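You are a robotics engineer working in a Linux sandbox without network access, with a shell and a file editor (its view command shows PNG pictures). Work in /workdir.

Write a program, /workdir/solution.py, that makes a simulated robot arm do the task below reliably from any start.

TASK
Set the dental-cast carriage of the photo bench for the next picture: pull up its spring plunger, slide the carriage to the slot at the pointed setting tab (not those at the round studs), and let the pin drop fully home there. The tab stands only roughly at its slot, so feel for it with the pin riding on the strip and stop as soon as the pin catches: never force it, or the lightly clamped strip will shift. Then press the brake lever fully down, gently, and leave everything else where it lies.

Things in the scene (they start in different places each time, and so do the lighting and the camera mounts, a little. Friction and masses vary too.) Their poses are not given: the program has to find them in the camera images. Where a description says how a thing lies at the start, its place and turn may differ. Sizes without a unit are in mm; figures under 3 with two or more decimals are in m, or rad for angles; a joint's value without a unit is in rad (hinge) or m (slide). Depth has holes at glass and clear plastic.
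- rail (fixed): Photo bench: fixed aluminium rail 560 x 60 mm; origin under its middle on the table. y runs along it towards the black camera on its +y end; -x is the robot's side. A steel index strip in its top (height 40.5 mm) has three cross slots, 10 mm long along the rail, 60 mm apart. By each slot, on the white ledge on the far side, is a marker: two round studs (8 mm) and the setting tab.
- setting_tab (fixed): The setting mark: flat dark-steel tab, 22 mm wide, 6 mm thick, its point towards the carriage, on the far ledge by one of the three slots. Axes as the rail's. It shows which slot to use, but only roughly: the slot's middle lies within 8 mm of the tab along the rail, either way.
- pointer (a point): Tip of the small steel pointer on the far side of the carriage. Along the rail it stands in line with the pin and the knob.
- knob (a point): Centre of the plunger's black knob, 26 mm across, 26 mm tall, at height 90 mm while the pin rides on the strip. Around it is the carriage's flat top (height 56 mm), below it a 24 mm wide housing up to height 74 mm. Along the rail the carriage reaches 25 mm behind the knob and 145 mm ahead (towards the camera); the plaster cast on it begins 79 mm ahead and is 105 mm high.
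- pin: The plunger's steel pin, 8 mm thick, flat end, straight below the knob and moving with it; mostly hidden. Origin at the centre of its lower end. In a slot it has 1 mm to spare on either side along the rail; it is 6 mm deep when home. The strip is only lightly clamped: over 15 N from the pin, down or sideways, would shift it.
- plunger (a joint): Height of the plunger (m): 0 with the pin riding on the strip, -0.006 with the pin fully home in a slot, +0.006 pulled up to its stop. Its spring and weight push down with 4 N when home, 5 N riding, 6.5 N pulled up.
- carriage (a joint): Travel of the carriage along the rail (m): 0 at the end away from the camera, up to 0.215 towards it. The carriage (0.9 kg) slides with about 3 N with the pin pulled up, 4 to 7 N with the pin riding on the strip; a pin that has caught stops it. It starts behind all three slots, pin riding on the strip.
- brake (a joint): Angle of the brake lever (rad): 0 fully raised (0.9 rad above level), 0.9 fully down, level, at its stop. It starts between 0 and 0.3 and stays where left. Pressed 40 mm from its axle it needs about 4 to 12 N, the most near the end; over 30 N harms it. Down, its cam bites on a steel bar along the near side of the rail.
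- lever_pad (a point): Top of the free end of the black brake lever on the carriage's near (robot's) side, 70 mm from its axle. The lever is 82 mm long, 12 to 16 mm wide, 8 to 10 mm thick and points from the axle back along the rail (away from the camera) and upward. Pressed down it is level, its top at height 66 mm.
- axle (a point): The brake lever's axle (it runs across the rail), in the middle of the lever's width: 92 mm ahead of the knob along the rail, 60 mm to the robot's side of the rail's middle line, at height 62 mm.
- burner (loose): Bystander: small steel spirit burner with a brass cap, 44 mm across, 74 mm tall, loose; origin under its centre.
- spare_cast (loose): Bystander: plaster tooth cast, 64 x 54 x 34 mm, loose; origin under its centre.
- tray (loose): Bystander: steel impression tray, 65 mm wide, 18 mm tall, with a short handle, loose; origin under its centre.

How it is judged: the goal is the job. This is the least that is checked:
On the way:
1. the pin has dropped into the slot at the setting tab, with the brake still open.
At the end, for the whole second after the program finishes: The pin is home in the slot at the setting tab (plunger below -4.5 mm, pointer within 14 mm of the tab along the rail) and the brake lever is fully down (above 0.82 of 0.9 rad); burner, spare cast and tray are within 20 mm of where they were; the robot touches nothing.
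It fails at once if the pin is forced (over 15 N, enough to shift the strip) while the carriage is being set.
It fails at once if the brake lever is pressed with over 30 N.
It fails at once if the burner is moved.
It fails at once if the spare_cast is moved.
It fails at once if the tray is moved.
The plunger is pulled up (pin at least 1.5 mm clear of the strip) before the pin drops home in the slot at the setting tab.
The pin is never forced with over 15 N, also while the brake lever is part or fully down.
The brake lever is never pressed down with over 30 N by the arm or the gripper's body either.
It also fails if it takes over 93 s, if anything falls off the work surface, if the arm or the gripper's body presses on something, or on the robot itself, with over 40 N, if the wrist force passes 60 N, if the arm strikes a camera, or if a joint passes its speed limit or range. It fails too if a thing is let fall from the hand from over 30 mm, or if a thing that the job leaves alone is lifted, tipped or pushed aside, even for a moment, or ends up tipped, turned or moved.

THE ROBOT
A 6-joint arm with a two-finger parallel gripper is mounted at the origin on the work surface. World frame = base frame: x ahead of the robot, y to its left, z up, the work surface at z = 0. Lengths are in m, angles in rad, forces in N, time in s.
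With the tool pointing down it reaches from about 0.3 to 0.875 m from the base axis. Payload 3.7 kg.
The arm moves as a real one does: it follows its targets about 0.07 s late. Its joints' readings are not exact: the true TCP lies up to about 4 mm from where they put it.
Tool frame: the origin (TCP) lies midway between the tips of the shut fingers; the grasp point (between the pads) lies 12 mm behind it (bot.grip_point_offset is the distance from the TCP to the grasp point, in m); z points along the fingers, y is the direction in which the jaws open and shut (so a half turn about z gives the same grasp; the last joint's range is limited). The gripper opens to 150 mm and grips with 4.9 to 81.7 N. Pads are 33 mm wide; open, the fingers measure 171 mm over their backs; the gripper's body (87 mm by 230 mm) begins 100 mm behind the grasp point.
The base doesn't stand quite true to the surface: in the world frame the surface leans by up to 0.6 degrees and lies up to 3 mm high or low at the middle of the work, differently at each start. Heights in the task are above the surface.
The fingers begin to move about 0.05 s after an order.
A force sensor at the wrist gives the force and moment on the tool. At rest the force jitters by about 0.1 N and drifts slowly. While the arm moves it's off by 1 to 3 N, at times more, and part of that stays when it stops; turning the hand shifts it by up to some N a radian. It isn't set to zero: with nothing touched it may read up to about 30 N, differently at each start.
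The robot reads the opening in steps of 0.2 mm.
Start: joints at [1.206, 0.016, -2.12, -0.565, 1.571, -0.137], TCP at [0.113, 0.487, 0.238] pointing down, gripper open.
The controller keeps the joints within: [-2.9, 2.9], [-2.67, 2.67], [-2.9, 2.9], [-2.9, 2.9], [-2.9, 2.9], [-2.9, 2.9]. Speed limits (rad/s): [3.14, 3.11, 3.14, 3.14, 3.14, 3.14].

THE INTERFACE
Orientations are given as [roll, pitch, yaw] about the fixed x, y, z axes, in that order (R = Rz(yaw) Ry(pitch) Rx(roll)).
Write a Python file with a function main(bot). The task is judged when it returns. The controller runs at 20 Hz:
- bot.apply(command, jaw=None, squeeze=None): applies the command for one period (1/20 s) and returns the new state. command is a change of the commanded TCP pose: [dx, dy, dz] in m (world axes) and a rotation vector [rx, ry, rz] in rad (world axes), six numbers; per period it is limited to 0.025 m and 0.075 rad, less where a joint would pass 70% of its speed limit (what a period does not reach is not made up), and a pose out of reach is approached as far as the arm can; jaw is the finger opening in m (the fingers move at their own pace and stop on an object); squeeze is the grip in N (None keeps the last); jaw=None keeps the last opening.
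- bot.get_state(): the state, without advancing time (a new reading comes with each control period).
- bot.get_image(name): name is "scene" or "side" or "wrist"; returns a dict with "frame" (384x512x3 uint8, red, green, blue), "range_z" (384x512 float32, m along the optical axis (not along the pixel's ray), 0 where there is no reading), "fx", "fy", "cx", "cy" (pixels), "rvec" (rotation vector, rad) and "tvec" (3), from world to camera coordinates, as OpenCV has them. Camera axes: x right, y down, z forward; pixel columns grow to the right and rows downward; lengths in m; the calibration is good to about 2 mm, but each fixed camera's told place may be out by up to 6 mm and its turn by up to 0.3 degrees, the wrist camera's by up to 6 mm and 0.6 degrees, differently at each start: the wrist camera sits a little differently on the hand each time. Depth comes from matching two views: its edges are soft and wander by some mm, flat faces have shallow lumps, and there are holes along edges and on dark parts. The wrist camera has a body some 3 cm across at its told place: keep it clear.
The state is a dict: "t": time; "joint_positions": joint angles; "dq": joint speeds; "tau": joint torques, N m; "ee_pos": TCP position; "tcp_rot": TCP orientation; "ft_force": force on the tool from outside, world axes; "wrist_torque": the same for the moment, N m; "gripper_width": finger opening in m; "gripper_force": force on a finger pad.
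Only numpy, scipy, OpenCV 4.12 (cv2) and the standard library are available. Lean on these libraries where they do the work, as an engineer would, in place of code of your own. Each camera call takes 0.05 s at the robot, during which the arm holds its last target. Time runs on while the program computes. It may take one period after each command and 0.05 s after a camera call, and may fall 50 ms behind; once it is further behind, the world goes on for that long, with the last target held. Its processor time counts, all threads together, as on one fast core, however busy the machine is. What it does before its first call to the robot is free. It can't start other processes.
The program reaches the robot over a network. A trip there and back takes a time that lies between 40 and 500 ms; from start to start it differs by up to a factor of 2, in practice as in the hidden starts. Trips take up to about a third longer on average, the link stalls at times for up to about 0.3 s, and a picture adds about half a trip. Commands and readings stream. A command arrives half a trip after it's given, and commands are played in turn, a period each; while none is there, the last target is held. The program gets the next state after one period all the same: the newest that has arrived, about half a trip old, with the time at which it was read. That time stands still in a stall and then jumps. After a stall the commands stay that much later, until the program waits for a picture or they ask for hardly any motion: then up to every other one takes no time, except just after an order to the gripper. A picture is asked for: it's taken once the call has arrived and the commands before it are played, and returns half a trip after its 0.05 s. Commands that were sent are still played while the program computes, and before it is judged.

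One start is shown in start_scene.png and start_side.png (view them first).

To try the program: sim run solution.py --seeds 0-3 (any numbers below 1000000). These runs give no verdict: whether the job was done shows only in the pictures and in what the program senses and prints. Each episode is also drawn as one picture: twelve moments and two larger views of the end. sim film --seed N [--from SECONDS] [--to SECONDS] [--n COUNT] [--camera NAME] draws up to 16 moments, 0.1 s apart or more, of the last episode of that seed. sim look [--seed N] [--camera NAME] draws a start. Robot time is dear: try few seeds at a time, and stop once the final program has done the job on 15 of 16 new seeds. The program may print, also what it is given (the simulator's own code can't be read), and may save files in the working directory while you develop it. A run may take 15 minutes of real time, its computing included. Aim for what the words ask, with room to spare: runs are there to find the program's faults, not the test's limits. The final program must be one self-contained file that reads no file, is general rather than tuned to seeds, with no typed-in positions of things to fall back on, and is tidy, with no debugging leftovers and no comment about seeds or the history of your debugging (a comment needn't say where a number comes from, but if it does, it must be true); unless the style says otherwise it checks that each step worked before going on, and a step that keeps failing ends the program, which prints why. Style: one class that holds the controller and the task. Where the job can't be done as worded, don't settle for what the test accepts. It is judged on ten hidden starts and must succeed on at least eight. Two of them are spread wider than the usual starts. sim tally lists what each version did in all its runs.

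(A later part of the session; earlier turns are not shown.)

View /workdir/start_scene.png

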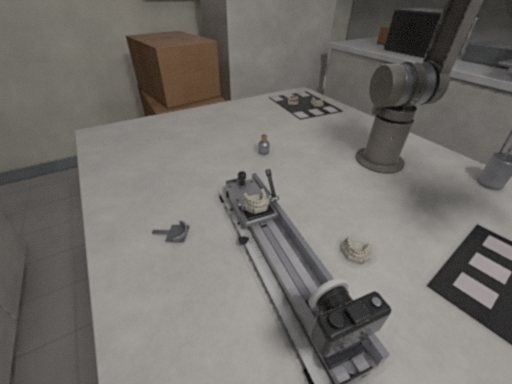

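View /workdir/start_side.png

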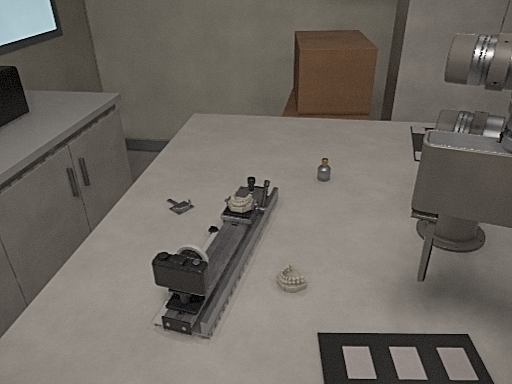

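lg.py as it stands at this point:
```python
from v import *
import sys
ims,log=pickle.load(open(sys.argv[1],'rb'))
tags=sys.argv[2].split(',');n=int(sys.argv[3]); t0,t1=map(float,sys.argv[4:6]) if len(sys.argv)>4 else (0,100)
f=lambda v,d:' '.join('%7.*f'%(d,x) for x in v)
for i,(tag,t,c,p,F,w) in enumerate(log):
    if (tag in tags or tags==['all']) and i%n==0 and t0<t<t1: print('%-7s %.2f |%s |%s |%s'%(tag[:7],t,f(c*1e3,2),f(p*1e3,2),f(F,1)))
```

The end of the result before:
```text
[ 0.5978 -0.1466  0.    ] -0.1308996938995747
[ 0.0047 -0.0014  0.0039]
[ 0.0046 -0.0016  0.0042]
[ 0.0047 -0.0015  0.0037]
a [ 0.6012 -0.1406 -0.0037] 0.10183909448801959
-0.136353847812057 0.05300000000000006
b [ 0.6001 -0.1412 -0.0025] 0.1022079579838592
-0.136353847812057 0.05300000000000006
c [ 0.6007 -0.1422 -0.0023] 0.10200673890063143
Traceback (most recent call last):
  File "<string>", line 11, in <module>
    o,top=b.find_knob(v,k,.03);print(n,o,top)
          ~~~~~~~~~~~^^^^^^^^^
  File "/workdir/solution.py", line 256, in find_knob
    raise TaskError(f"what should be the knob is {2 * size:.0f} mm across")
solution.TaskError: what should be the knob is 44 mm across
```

```bash
cd /workdir; cat solution.py dbg.py > r.py; sim run r.py --seeds 1; f=$(ls -t data/run* | head -1); python3 lg.py $f grasp_knob,carry,sink,ride,feel_for_slot,set_carriage,press_lever 4
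```

```text
seed 1: ran (47.08 s, 1.04 s of it while the program computed)
  peaks (forces smoothed over 0.04 s; joint_speed as a share of its limit): {'wrist_N': 17.87, 'joint_speed': 0.36}
  printed:
    the tab is 181.0 mm ahead of the knob
    the pin caught -0.3 mm from the tab
    the knob is 6.0 mm down
    the lever stopped the hand at 70.7 mm with 18.0 N
    the lever is +0.004 rad from level
    the knob is 5.8 mm down
    done after 45.3 s
    data/run_16951998.pk shift [3.7 5.  3.3] knob h 0.10232848693129423 origin [ 0.474  0.108 -0.004] along [-1.371e-01  9.906e-01  5.000e-04]
seed 1 drawn, picture: /workdir/pics/film_3_1.png
1 run
grasp_k 8.14 |  -0.29    0.40  121.47 |  -0.12    0.64  125.13 |   -4.7     0.5     0.1
grasp_k 8.33 |  -0.21    0.28  110.59 |   0.53    0.37  125.22 |   -4.9     0.4     0.3
grasp_k 8.53 |  -0.11    0.14   96.96 |   0.80    0.23  118.70 |   -5.0     0.6     0.1
grasp_k 8.70 |  -0.02    0.03   86.08 |  -0.00    0.56  106.31 |   -4.8     0.5    -0.3
grasp_k 8.94 |   0.00    0.00   83.00 |  -0.24    0.42   90.16 |   -5.1     0.6    -0.5
grasp_k 9.12 |   0.00    0.00   83.00 |  -0.24    0.30   83.20 |   -5.0     0.5    -0.1
grasp_k 9.73 |   0.00    0.00   83.00 |   0.02    0.17   83.11 |    0.1     0.0     0.1
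grasp_k 9.93 |   0.00    0.00   83.00 |   0.08    0.16   83.21 |    0.1     0.1     0.1
grasp_k 10.14 |   0.00    0.00   83.00 |   0.07    0.12   83.21 |    0.1    -0.5    -0.1
carry   10.34 |   0.00    0.00   83.19 |   0.06    0.12   83.23 |    0.1    -0.4    -0.2
carry   10.53 |  -0.00    0.00   84.41 |   0.06    0.12   83.22 |   -0.0    -0.4    -0.1
carry   10.73 |   0.00   -0.00   85.96 |  -0.07    0.19   83.58 |    3.6    -2.0    -5.5
carry   10.94 |   0.00   -0.00   86.95 |  -0.06    0.19   85.14 |    3.4    -1.6    -5.7
carry   11.13 |  -0.00   -0.00   87.00 |  -0.05    0.13   86.61 |    3.1    -1.5    -6.2
carry   11.34 |  -0.00   -0.00   87.00 |   0.00    0.12   87.21 |    2.9    -1.6    -6.4
carry   11.53 |  -0.00   -0.00   87.00 |  -0.01    0.16   87.19 |    2.7    -1.5    -6.4
carry   11.74 |   0.01    0.04   87.00 |   0.02    0.14   87.22 |    2.6    -1.4    -6.3
carry   11.93 |   0.03    0.96   87.00 |   0.01    0.16   87.20 |    2.4    -1.4    -6.3
carry   12.14 |   0.06    3.04   87.00 |   0.01    0.14   87.21 |    2.2    -1.3    -6.4
carry   12.34 |   0.07    6.19   87.00 |   0.07    0.94   87.12 |    0.5    -2.6    -6.2
carry   12.54 |   0.09   10.31   87.00 |   0.04    4.02   87.11 |    1.4    -2.2    -5.9
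carry   12.74 |   0.10   15.33   87.00 |   0.06    7.83   87.15 |    1.3    -2.5    -5.8
carry   12.94 |   0.12   21.14   87.00 |   0.11   12.38   87.17 |    1.8    -2.1    -6.0
carry   13.14 |   0.13   27.65   87.00 |   0.10   17.76   87.17 |    1.5    -2.0    -5.9
carry   13.31 |   0.15   34.79   87.00 |   0.16   22.84   87.18 |    1.8    -2.0    -6.2
carry   13.54 |   0.17   42.45   87.00 |   0.21   30.64   87.21 |    1.4    -2.3    -6.1
carry   13.74 |   0.18   50.55   87.00 |   0.25   37.97   87.24 |    1.9    -2.5    -6.0
carry   13.93 |   0.20   59.00   87.00 |   0.32   45.52   87.27 |    1.8    -2.3    -6.3
carry   14.14 |   0.22   67.71   87.00 |   0.34   54.08   87.27 |    2.2    -2.3    -6.1
carry   14.32 |   0.25   76.59   87.00 |   0.38   61.99   87.31 |    2.2    -2.2    -6.0
carry   14.53 |   0.27   85.54   87.00 |   0.45   71.12   87.32 |    2.7    -2.1    -6.4
carry   14.71 |   0.30   94.48   87.00 |   0.47   78.91   87.34 |    3.2    -2.2    -6.2
carry   14.94 |   0.33  103.33   87.00 |   0.52   89.37   87.33 |    3.3    -2.6    -6.4
carry   15.13 |   0.37  111.98   87.00 |   0.58   97.88   87.38 |    4.0    -2.6    -6.1
carry   15.34 |   0.41  120.35   87.00 |   0.61  107.04   87.34 |    4.6    -2.7    -6.6
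carry   15.53 |   0.46  128.35   87.00 |   0.65  115.24   87.34 |    4.5    -2.1    -6.3
carry   15.74 |   0.50  135.89   87.00 |   0.69  123.47   87.34 |    4.6    -1.3    -6.6
carry   15.92 |   0.55  142.88   87.00 |   0.74  129.64   87.37 |    4.9    -2.3    -6.4
carry   16.14 |   0.60  149.23   87.00 |   0.79  138.07   87.36 |    4.5    -2.4    -6.5
carry   16.33 |   0.65  154.84   87.00 |   0.79  144.67   87.39 |    5.9    -2.3    -6.1
carry   16.53 |   0.71  159.64   87.00 |   0.79  150.89   87.44 |    7.2    -2.1    -6.5
carry   16.72 |   0.78  163.53   87.00 |   0.86  155.87   87.58 |    6.8    -2.1    -6.3
carry   16.94 |   0.85  166.42   87.00 |   0.93  161.09   87.76 |    6.1    -2.2    -6.1
carry   17.12 |   0.90  168.22   87.00 |   0.93  164.32   87.83 |    5.3    -2.1    -6.5
carry   17.33 |   0.95  168.84   87.00 |   1.04  167.18   87.99 |    4.4    -2.3    -6.8
carry   17.50 |   0.95  168.84   86.44 |   1.04  168.59   87.99 |    4.6    -2.1    -6.5
carry   17.73 |   0.95  168.84   85.32 |   1.04  169.09   87.48 |    4.7    -1.9    -6.2
carry   17.94 |   0.95  168.84   84.54 |   1.05  169.11   86.25 |    3.8    -1.8    -5.9
carry   18.11 |   0.95  168.84   84.50 |   1.08  169.09   85.26 |    2.7    -1.8    -5.8
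carry   18.32 |   0.95  168.84   84.50 |   1.05  169.11   84.66 |    2.7    -1.9    -5.6
carry   18.54 |   0.95  168.84   84.50 |   1.05  169.09   84.72 |    2.8    -1.7    -5.5
sink    18.72 |   0.96  168.82   84.46 |   1.06  169.13   84.72 |    2.9    -1.7    -5.6
sink    18.94 |   0.99  168.76   84.33 |   1.04  169.08   84.71 |    2.9    -1.7    -5.6
sink    19.14 |   1.02  168.70   84.19 |   1.04  169.08   84.72 |    2.6    -1.5    -5.5
sink    19.32 |   1.04  168.64   84.05 |   1.05  169.07   84.51 |    2.6    -1.4    -5.6
sink    19.53 |   1.07  168.58   83.91 |   1.03  169.07   84.30 |    2.5    -1.4    -5.5
sink    19.74 |   1.09  168.54   83.77 |   1.03  169.01   84.14 |    2.2     0.1    -5.5
sink    19.93 |   1.12  168.55   83.62 |   1.06  169.02   83.99 |    2.0     1.0    -5.5
sink    20.13 |   1.13  168.61   83.48 |   1.08  168.96   83.86 |    1.6     1.7    -5.5
sink    20.32 |   1.15  168.68   83.34 |   1.12  168.99   83.76 |    1.3     1.8    -5.5
sink    20.53 |   1.16  168.75   83.20 |   1.08  168.95   83.53 |    0.9     1.8    -5.5
sink    20.74 |   1.17  168.82   83.06 |   1.12  168.86   83.44 |    0.5     1.7    -5.3
sink    20.94 |   1.17  168.88   82.92 |   1.12  168.79   83.25 |   -0.2     1.8    -4.7
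feel_fo 21.12 |   1.17  168.94   82.82 |   1.22  168.82   83.30 |   -1.9     2.0    -2.4
feel_fo 21.32 |   1.17  168.94   82.82 |   1.27  168.80   83.24 |   -4.1     2.2     0.9
feel_fo 21.54 |   1.17  168.94   82.82 |   1.29  168.77   83.23 |   -5.1     2.3     2.4
ride    21.74 |   1.13  169.18   82.84 |   1.32  168.77   83.24 |   -5.2     2.3     2.4
ride    21.94 |   1.08  169.50   82.87 |   1.30  168.80   83.23 |   -4.9     1.7     2.2
ride    22.14 |   1.03  169.82   82.90 |   1.25  168.85   83.21 |   -4.0     0.2     1.5
ride    22.30 |   1.00  170.14   82.92 |   1.28  168.86   83.26 |   -3.3    -2.0     1.0
ride    22.53 |   0.97  170.46   82.93 |   1.23  169.30   83.25 |   -2.6    -3.1     0.4
ride    22.74 |   0.94  170.78   82.94 |   1.24  170.14   83.26 |   -2.2    -3.0     0.2
ride    22.93 |   0.92  171.10   82.95 |   1.24  170.65   83.27 |   -1.7    -2.8     0.0
ride    23.14 |   0.90  171.42   82.95 |   1.21  171.04   83.25 |   -1.4    -2.7    -0.3
ride    23.32 |   0.89  171.74   82.96 |   1.20  171.38   83.25 |   -1.1    -2.7    -0.6
ride    23.54 |   0.88  172.06   82.95 |   1.16  171.71   83.24 |   -0.4    -2.6    -0.9
ride    23.73 |   0.88  172.38   82.95 |   1.13  171.98   83.23 |    0.3    -2.7    -0.8
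ride    23.94 |   0.89  172.70   82.96 |   1.12  172.34   83.25 |    1.4    -2.9     0.1
ride    24.11 |   0.91  173.02   82.96 |   1.11  172.61   83.25 |    1.9    -3.0     0.4
ride    24.33 |   0.93  173.34   82.97 |   1.13  172.95   83.28 |    2.3    -3.1     0.8
ride    24.52 |   0.95  173.66   82.99 |   1.09  173.25   83.24 |    2.5    -2.9     0.8
ride    24.73 |   0.97  173.98   83.00 |   1.09  173.61   83.23 |    2.6    -2.9     0.9
ride    24.94 |   1.00  174.30   83.02 |   1.10  173.93   83.24 |    2.7    -3.0     0.8
ride    25.13 |   1.03  174.62   83.03 |   1.07  174.28   83.23 |    2.8    -2.9     0.7
ride    25.33 |   1.06  174.94   83.04 |   1.07  174.61   83.22 |    2.9    -2.9     0.5
ride    25.54 |   1.08  175.26   83.05 |   1.10  174.93   83.26 |    2.8    -2.9     0.0
ride    25.74 |   1.11  175.58   83.06 |   1.06  175.25   83.23 |    2.8    -2.9    -0.3
ride    25.93 |   1.14  175.90   83.06 |   1.09  175.56   83.24 |    2.8    -2.6    -0.6
ride    26.14 |   1.17  176.22   83.06 |   1.08  175.91   83.24 |    2.7    -2.8    -1.5
ride    26.34 |   1.19  176.54   83.05 |   1.07  176.23   83.25 |    2.7    -2.5    -2.1
ride    26.53 |   1.22  176.86   83.03 |   1.09  176.54   83.28 |    2.4    -2.6    -3.0
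ride    26.74 |   1.24  177.18   83.01 |   1.15  176.79   83.23 |    0.9    -3.1    -0.6
ride    26.93 |   1.24  177.42   83.02 |   1.18  177.15   83.21 |   -0.3    -3.2     1.0
ride    27.11 |   1.24  177.74   83.04 |   1.21  177.32   83.22 |   -0.9    -3.4     1.6
ride    27.34 |   1.23  178.06   83.06 |   1.25  177.70   83.22 |   -1.3    -3.3     1.9
ride    27.52 |   1.21  178.38   83.08 |   1.25  177.99   83.23 |   -1.5    -3.3     1.6
ride    27.74 |   1.20  178.70   83.10 |   1.24  178.37   83.23 |   -1.2    -3.2     0.9
ride    27.94 |   1.19  179.02   83.11 |   1.25  178.67   83.25 |   -0.9    -2.9    -0.1
ride    28.14 |   1.18  179.34   83.12 |   1.20  178.98   83.22 |   -0.6    -3.0    -0.0
ride    28.32 |   1.17  179.66   83.12 |   1.22  179.28   83.23 |   -0.3    -3.0    -0.5
ride    28.53 |   1.17  179.98   83.12 |   1.20  179.64   83.25 |    0.1    -2.9    -1.2
ride    28.74 |   1.18  180.30   83.11 |   1.16  180.01   83.21 |    0.7    -2.6    -2.7
sink    28.94 |   1.19  180.42   83.03 |   1.13  180.50   83.19 |    2.3    -2.1    -5.4
sink    29.14 |   1.22  180.33   82.89 |   1.14  180.76   83.23 |    2.3    -2.0    -5.5
sink    29.34 |   1.24  180.26   82.75 |   1.09  180.80   83.07 |    2.6    -1.8    -5.5
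sink    29.54 |   1.27  180.20   82.61 |   1.11  180.75   82.88 |    2.2    -1.3    -5.3
sink    29.73 |   1.28  180.15   82.47 |   1.20  180.73   82.77 |    0.6    -0.9    -5.3
sink    29.93 |   1.28  180.12   82.33 |   1.25  180.69   82.65 |   -0.8    -0.5    -5.3
sink    30.13 |   1.27  180.10   82.19 |   1.26  180.71   82.56 |   -1.0    -0.2    -5.3
sink    30.33 |   1.26  180.12   82.05 |   1.26  180.66   82.43 |   -1.2     1.5    -5.2
sink    30.50 |   1.25  180.19   81.91 |   1.26  180.58   82.32 |   -1.3     2.1    -5.1
sink    30.73 |   1.24  180.27   81.77 |   1.26  180.48   82.19 |   -1.6     2.1    -5.2
sink    30.94 |   1.22  180.36   81.63 |   1.28  180.46   82.02 |   -1.7     2.1    -5.3
sink    31.14 |   1.20  180.44   81.49 |   1.30  180.42   81.95 |   -1.9     2.0    -5.2
sink    31.34 |   1.18  180.52   81.35 |   1.28  180.37   81.78 |   -2.1     2.0    -5.0
sink    31.54 |   1.16  180.60   80.86 |   1.26  180.38   81.59 |   -2.0     2.0    -5.0
sink    31.74 |   1.14  180.68   80.26 |   1.29  180.32   81.40 |   -2.4     1.6    -4.8
sink    31.94 |   1.12  180.73   79.66 |   1.25  180.35   80.77 |   -2.3     0.6    -4.9
sink    32.14 |   1.10  180.73   79.06 |   1.31  180.43   80.24 |   -2.1    -0.7    -4.8
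sink    32.34 |   1.07  180.69   78.46 |   1.26  180.46   79.68 |   -2.2    -1.6    -4.5
sink    32.52 |   1.05  180.62   77.86 |   1.26  180.45   79.14 |   -2.0    -2.0    -4.3
sink    32.73 |   1.03  180.54   77.72 |   1.25  180.59   78.53 |   -2.0    -2.1    -4.1
set_car 32.93 |   1.02  180.48   77.62 |   1.24  180.71   78.08 |   -1.6    -2.1    -4.0
set_car 33.14 |   1.02  180.48   77.62 |   1.23  180.73   77.98 |   -1.5    -2.1    -4.1
set_car 33.34 |   1.02  180.48   77.62 |   1.19  180.73   77.92 |   -1.2    -2.1    -4.0
set_car 33.53 |  -0.22   -0.25   77.62 |  -0.03    0.03   77.91 |   -1.2    -2.0    -4.1
set_car 33.74 |  -0.22   -0.25   77.62 |   0.21    0.34   78.11 |    0.1     0.1     0.5
set_car 33.93 |  -0.22   -0.25   77.62 |   0.40    0.51   78.24 |   -0.1    -0.1     0.1
set_car 34.14 |  -0.20   -0.23   82.55 |   0.38    0.52   78.23 |    0.0    -0.1     0.1
set_car 34.33 |  -0.12   -0.14   98.94 |  -0.06    0.54   77.91 |   -0.0    -0.4     0.1
set_car 34.52 |  -0.04   -0.04  116.69 |  -1.36    0.45   84.90 |    0.6    -0.2    -0.2
set_car 34.74 |  -0.00   -0.00  125.00 |  -0.05    0.38  106.76 |   -0.3    -0.5    -0.2
press_l 35.87 |   0.04    0.17  134.65 |   0.27    0.20  125.27 |   -0.2     0.0     0.0
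press_l 36.07 |  -0.97    1.21  144.35 |  -1.22    0.31  124.96 |    0.0     0.2    -1.1
press_l 36.23 | -19.78   20.46  144.34 |  -1.14    0.28  137.71 |   -0.0    -0.1    -0.2
press_l 36.47 | -46.45   47.76  144.33 |  -7.61    7.68  143.96 |    0.4    -1.4     0.1
press_l 36.66 | -60.00   61.63  144.32 | -32.89   33.11  143.56 |   -0.3    -0.0     0.4
press_l 36.87 | -60.00   61.63  144.32 | -56.99   58.20  144.17 |   -0.6     0.5    -0.1
press_l 37.06 | -60.00   61.63  144.32 | -60.59   62.44  144.63 |   -0.2    -0.2     0.0
press_l 37.44 | -60.00   61.63  144.12 | -59.99   61.70  144.51 |   -0.0     0.0    -0.0
press_l 37.65 | -60.00   61.63  140.04 | -59.96   61.68  144.48 |    0.0    -0.1    -0.0
press_l 37.84 | -60.00   61.63  132.81 | -58.99   61.76  144.33 |    0.0    -0.1     0.5
press_l 38.07 | -60.00   61.62  125.22 | -59.59   61.72  137.45 |   -0.5     0.3    -0.1
press_l 38.26 | -60.00   61.62  120.09 | -59.92   61.68  129.67 |    0.5    -0.0    -0.0
press_l 38.46 | -60.00   60.00  118.14 | -60.04   61.72  122.65 |   -0.1     0.4     0.0
press_l 38.66 | -60.00   56.86  115.65 | -60.09   61.70  119.28 |   -0.1     0.3     0.1
press_l 38.87 | -60.00   53.87  112.99 | -59.56   59.18  117.74 |   -0.8     1.4     1.6
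press_l 39.07 | -60.00   51.04  110.15 | -59.71   55.98  114.93 |   -0.2     1.8     1.6
press_l 39.25 | -60.00   48.37  107.17 | -59.80   53.23  112.28 |    0.3     2.3     1.3
press_l 39.47 | -60.00   45.88  104.03 | -59.89   50.04  109.06 |    0.3     2.4     1.3
press_l 39.67 | -60.00   43.57  100.76 | -59.95   47.40  105.95 |    0.4     2.2     1.3
press_l 39.85 | -60.00   41.45   97.35 | -59.97   45.22  103.02 |   -0.1     2.7     1.0
press_l 40.07 | -60.00   39.99   94.73 | -60.08   42.83   99.38 |    0.3     2.1     1.0
press_l 40.26 | -60.00   38.23   91.13 | -59.96   41.45   97.29 |   -0.7     3.0     1.8
press_l 40.46 | -60.00   36.67   87.44 | -59.99   39.54   93.59 |   -0.7     3.0     2.1
press_l 40.67 | -60.00   35.37   83.81 | -59.96   37.75   89.83 |   -1.1     3.0     2.2
press_l 40.87 | -60.00   34.45   80.78 | -59.90   36.31   86.25 |   -0.9     3.2     2.8
press_l 41.07 | -60.00   33.80   78.29 | -59.89   35.10   82.83 |   -0.4     3.4     2.8
press_l 41.27 | -60.00   33.35   76.25 | -59.82   34.24   80.06 |   -0.3     2.7     2.6
press_l 41.46 | -60.00   33.03   74.59 | -59.88   33.65   77.81 |   -0.6     2.0     2.9
press_l 41.66 | -60.00   32.79   73.24 | -59.87   33.27   75.93 |   -0.3     2.3     2.2
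press_l 41.86 | -60.00   32.62   72.14 | -59.87   32.95   74.38 |   -0.4     1.4     2.2
press_l 42.05 | -60.00   32.50   71.27 | -59.85   32.77   73.18 |    0.2     1.6     2.1
press_l 42.27 | -60.00   32.42   70.60 | -59.89   32.62   72.04 |   -0.1     1.6     2.3
press_l 42.45 | -60.00   32.35   70.08 | -59.84   32.53   71.33 |   -0.6     1.6     4.3
press_l 42.67 | -60.00   32.31   69.69 | -59.61   32.50   71.04 |   -3.7     2.5     9.8
press_l 42.86 | -60.00   32.31   69.69 | -59.49   32.49   70.81 |   -6.1     0.7    14.2
press_l 43.07 | -60.00   32.31   69.69 | -59.41   32.49   70.69 |   -7.2     1.1    16.5
press_l 43.26 | -60.00   32.31   69.69 | -59.42   32.46   70.69 |   -7.2     1.2    16.5
press_l 43.47 | -60.00   32.31   77.29 | -59.46   32.45   70.66 |   -7.3     1.2    16.5
press_l 43.66 | -60.00   32.32   95.67 | -59.92   32.51   70.91 |    0.5     1.8     7.7
press_l 43.86 | -60.00   32.33  118.20 | -61.99   32.14   80.85 |   -0.2    -0.1    -0.4
press_l 44.07 | -60.00   32.34  138.24 | -61.31   32.17  103.12 |   -0.3    -0.3     0.4
press_l 44.27 | -60.00   32.34  149.16 | -60.84   32.18  125.98 |   -1.2     0.0     0.2
```

View /workdir/pics/film_3_1.png

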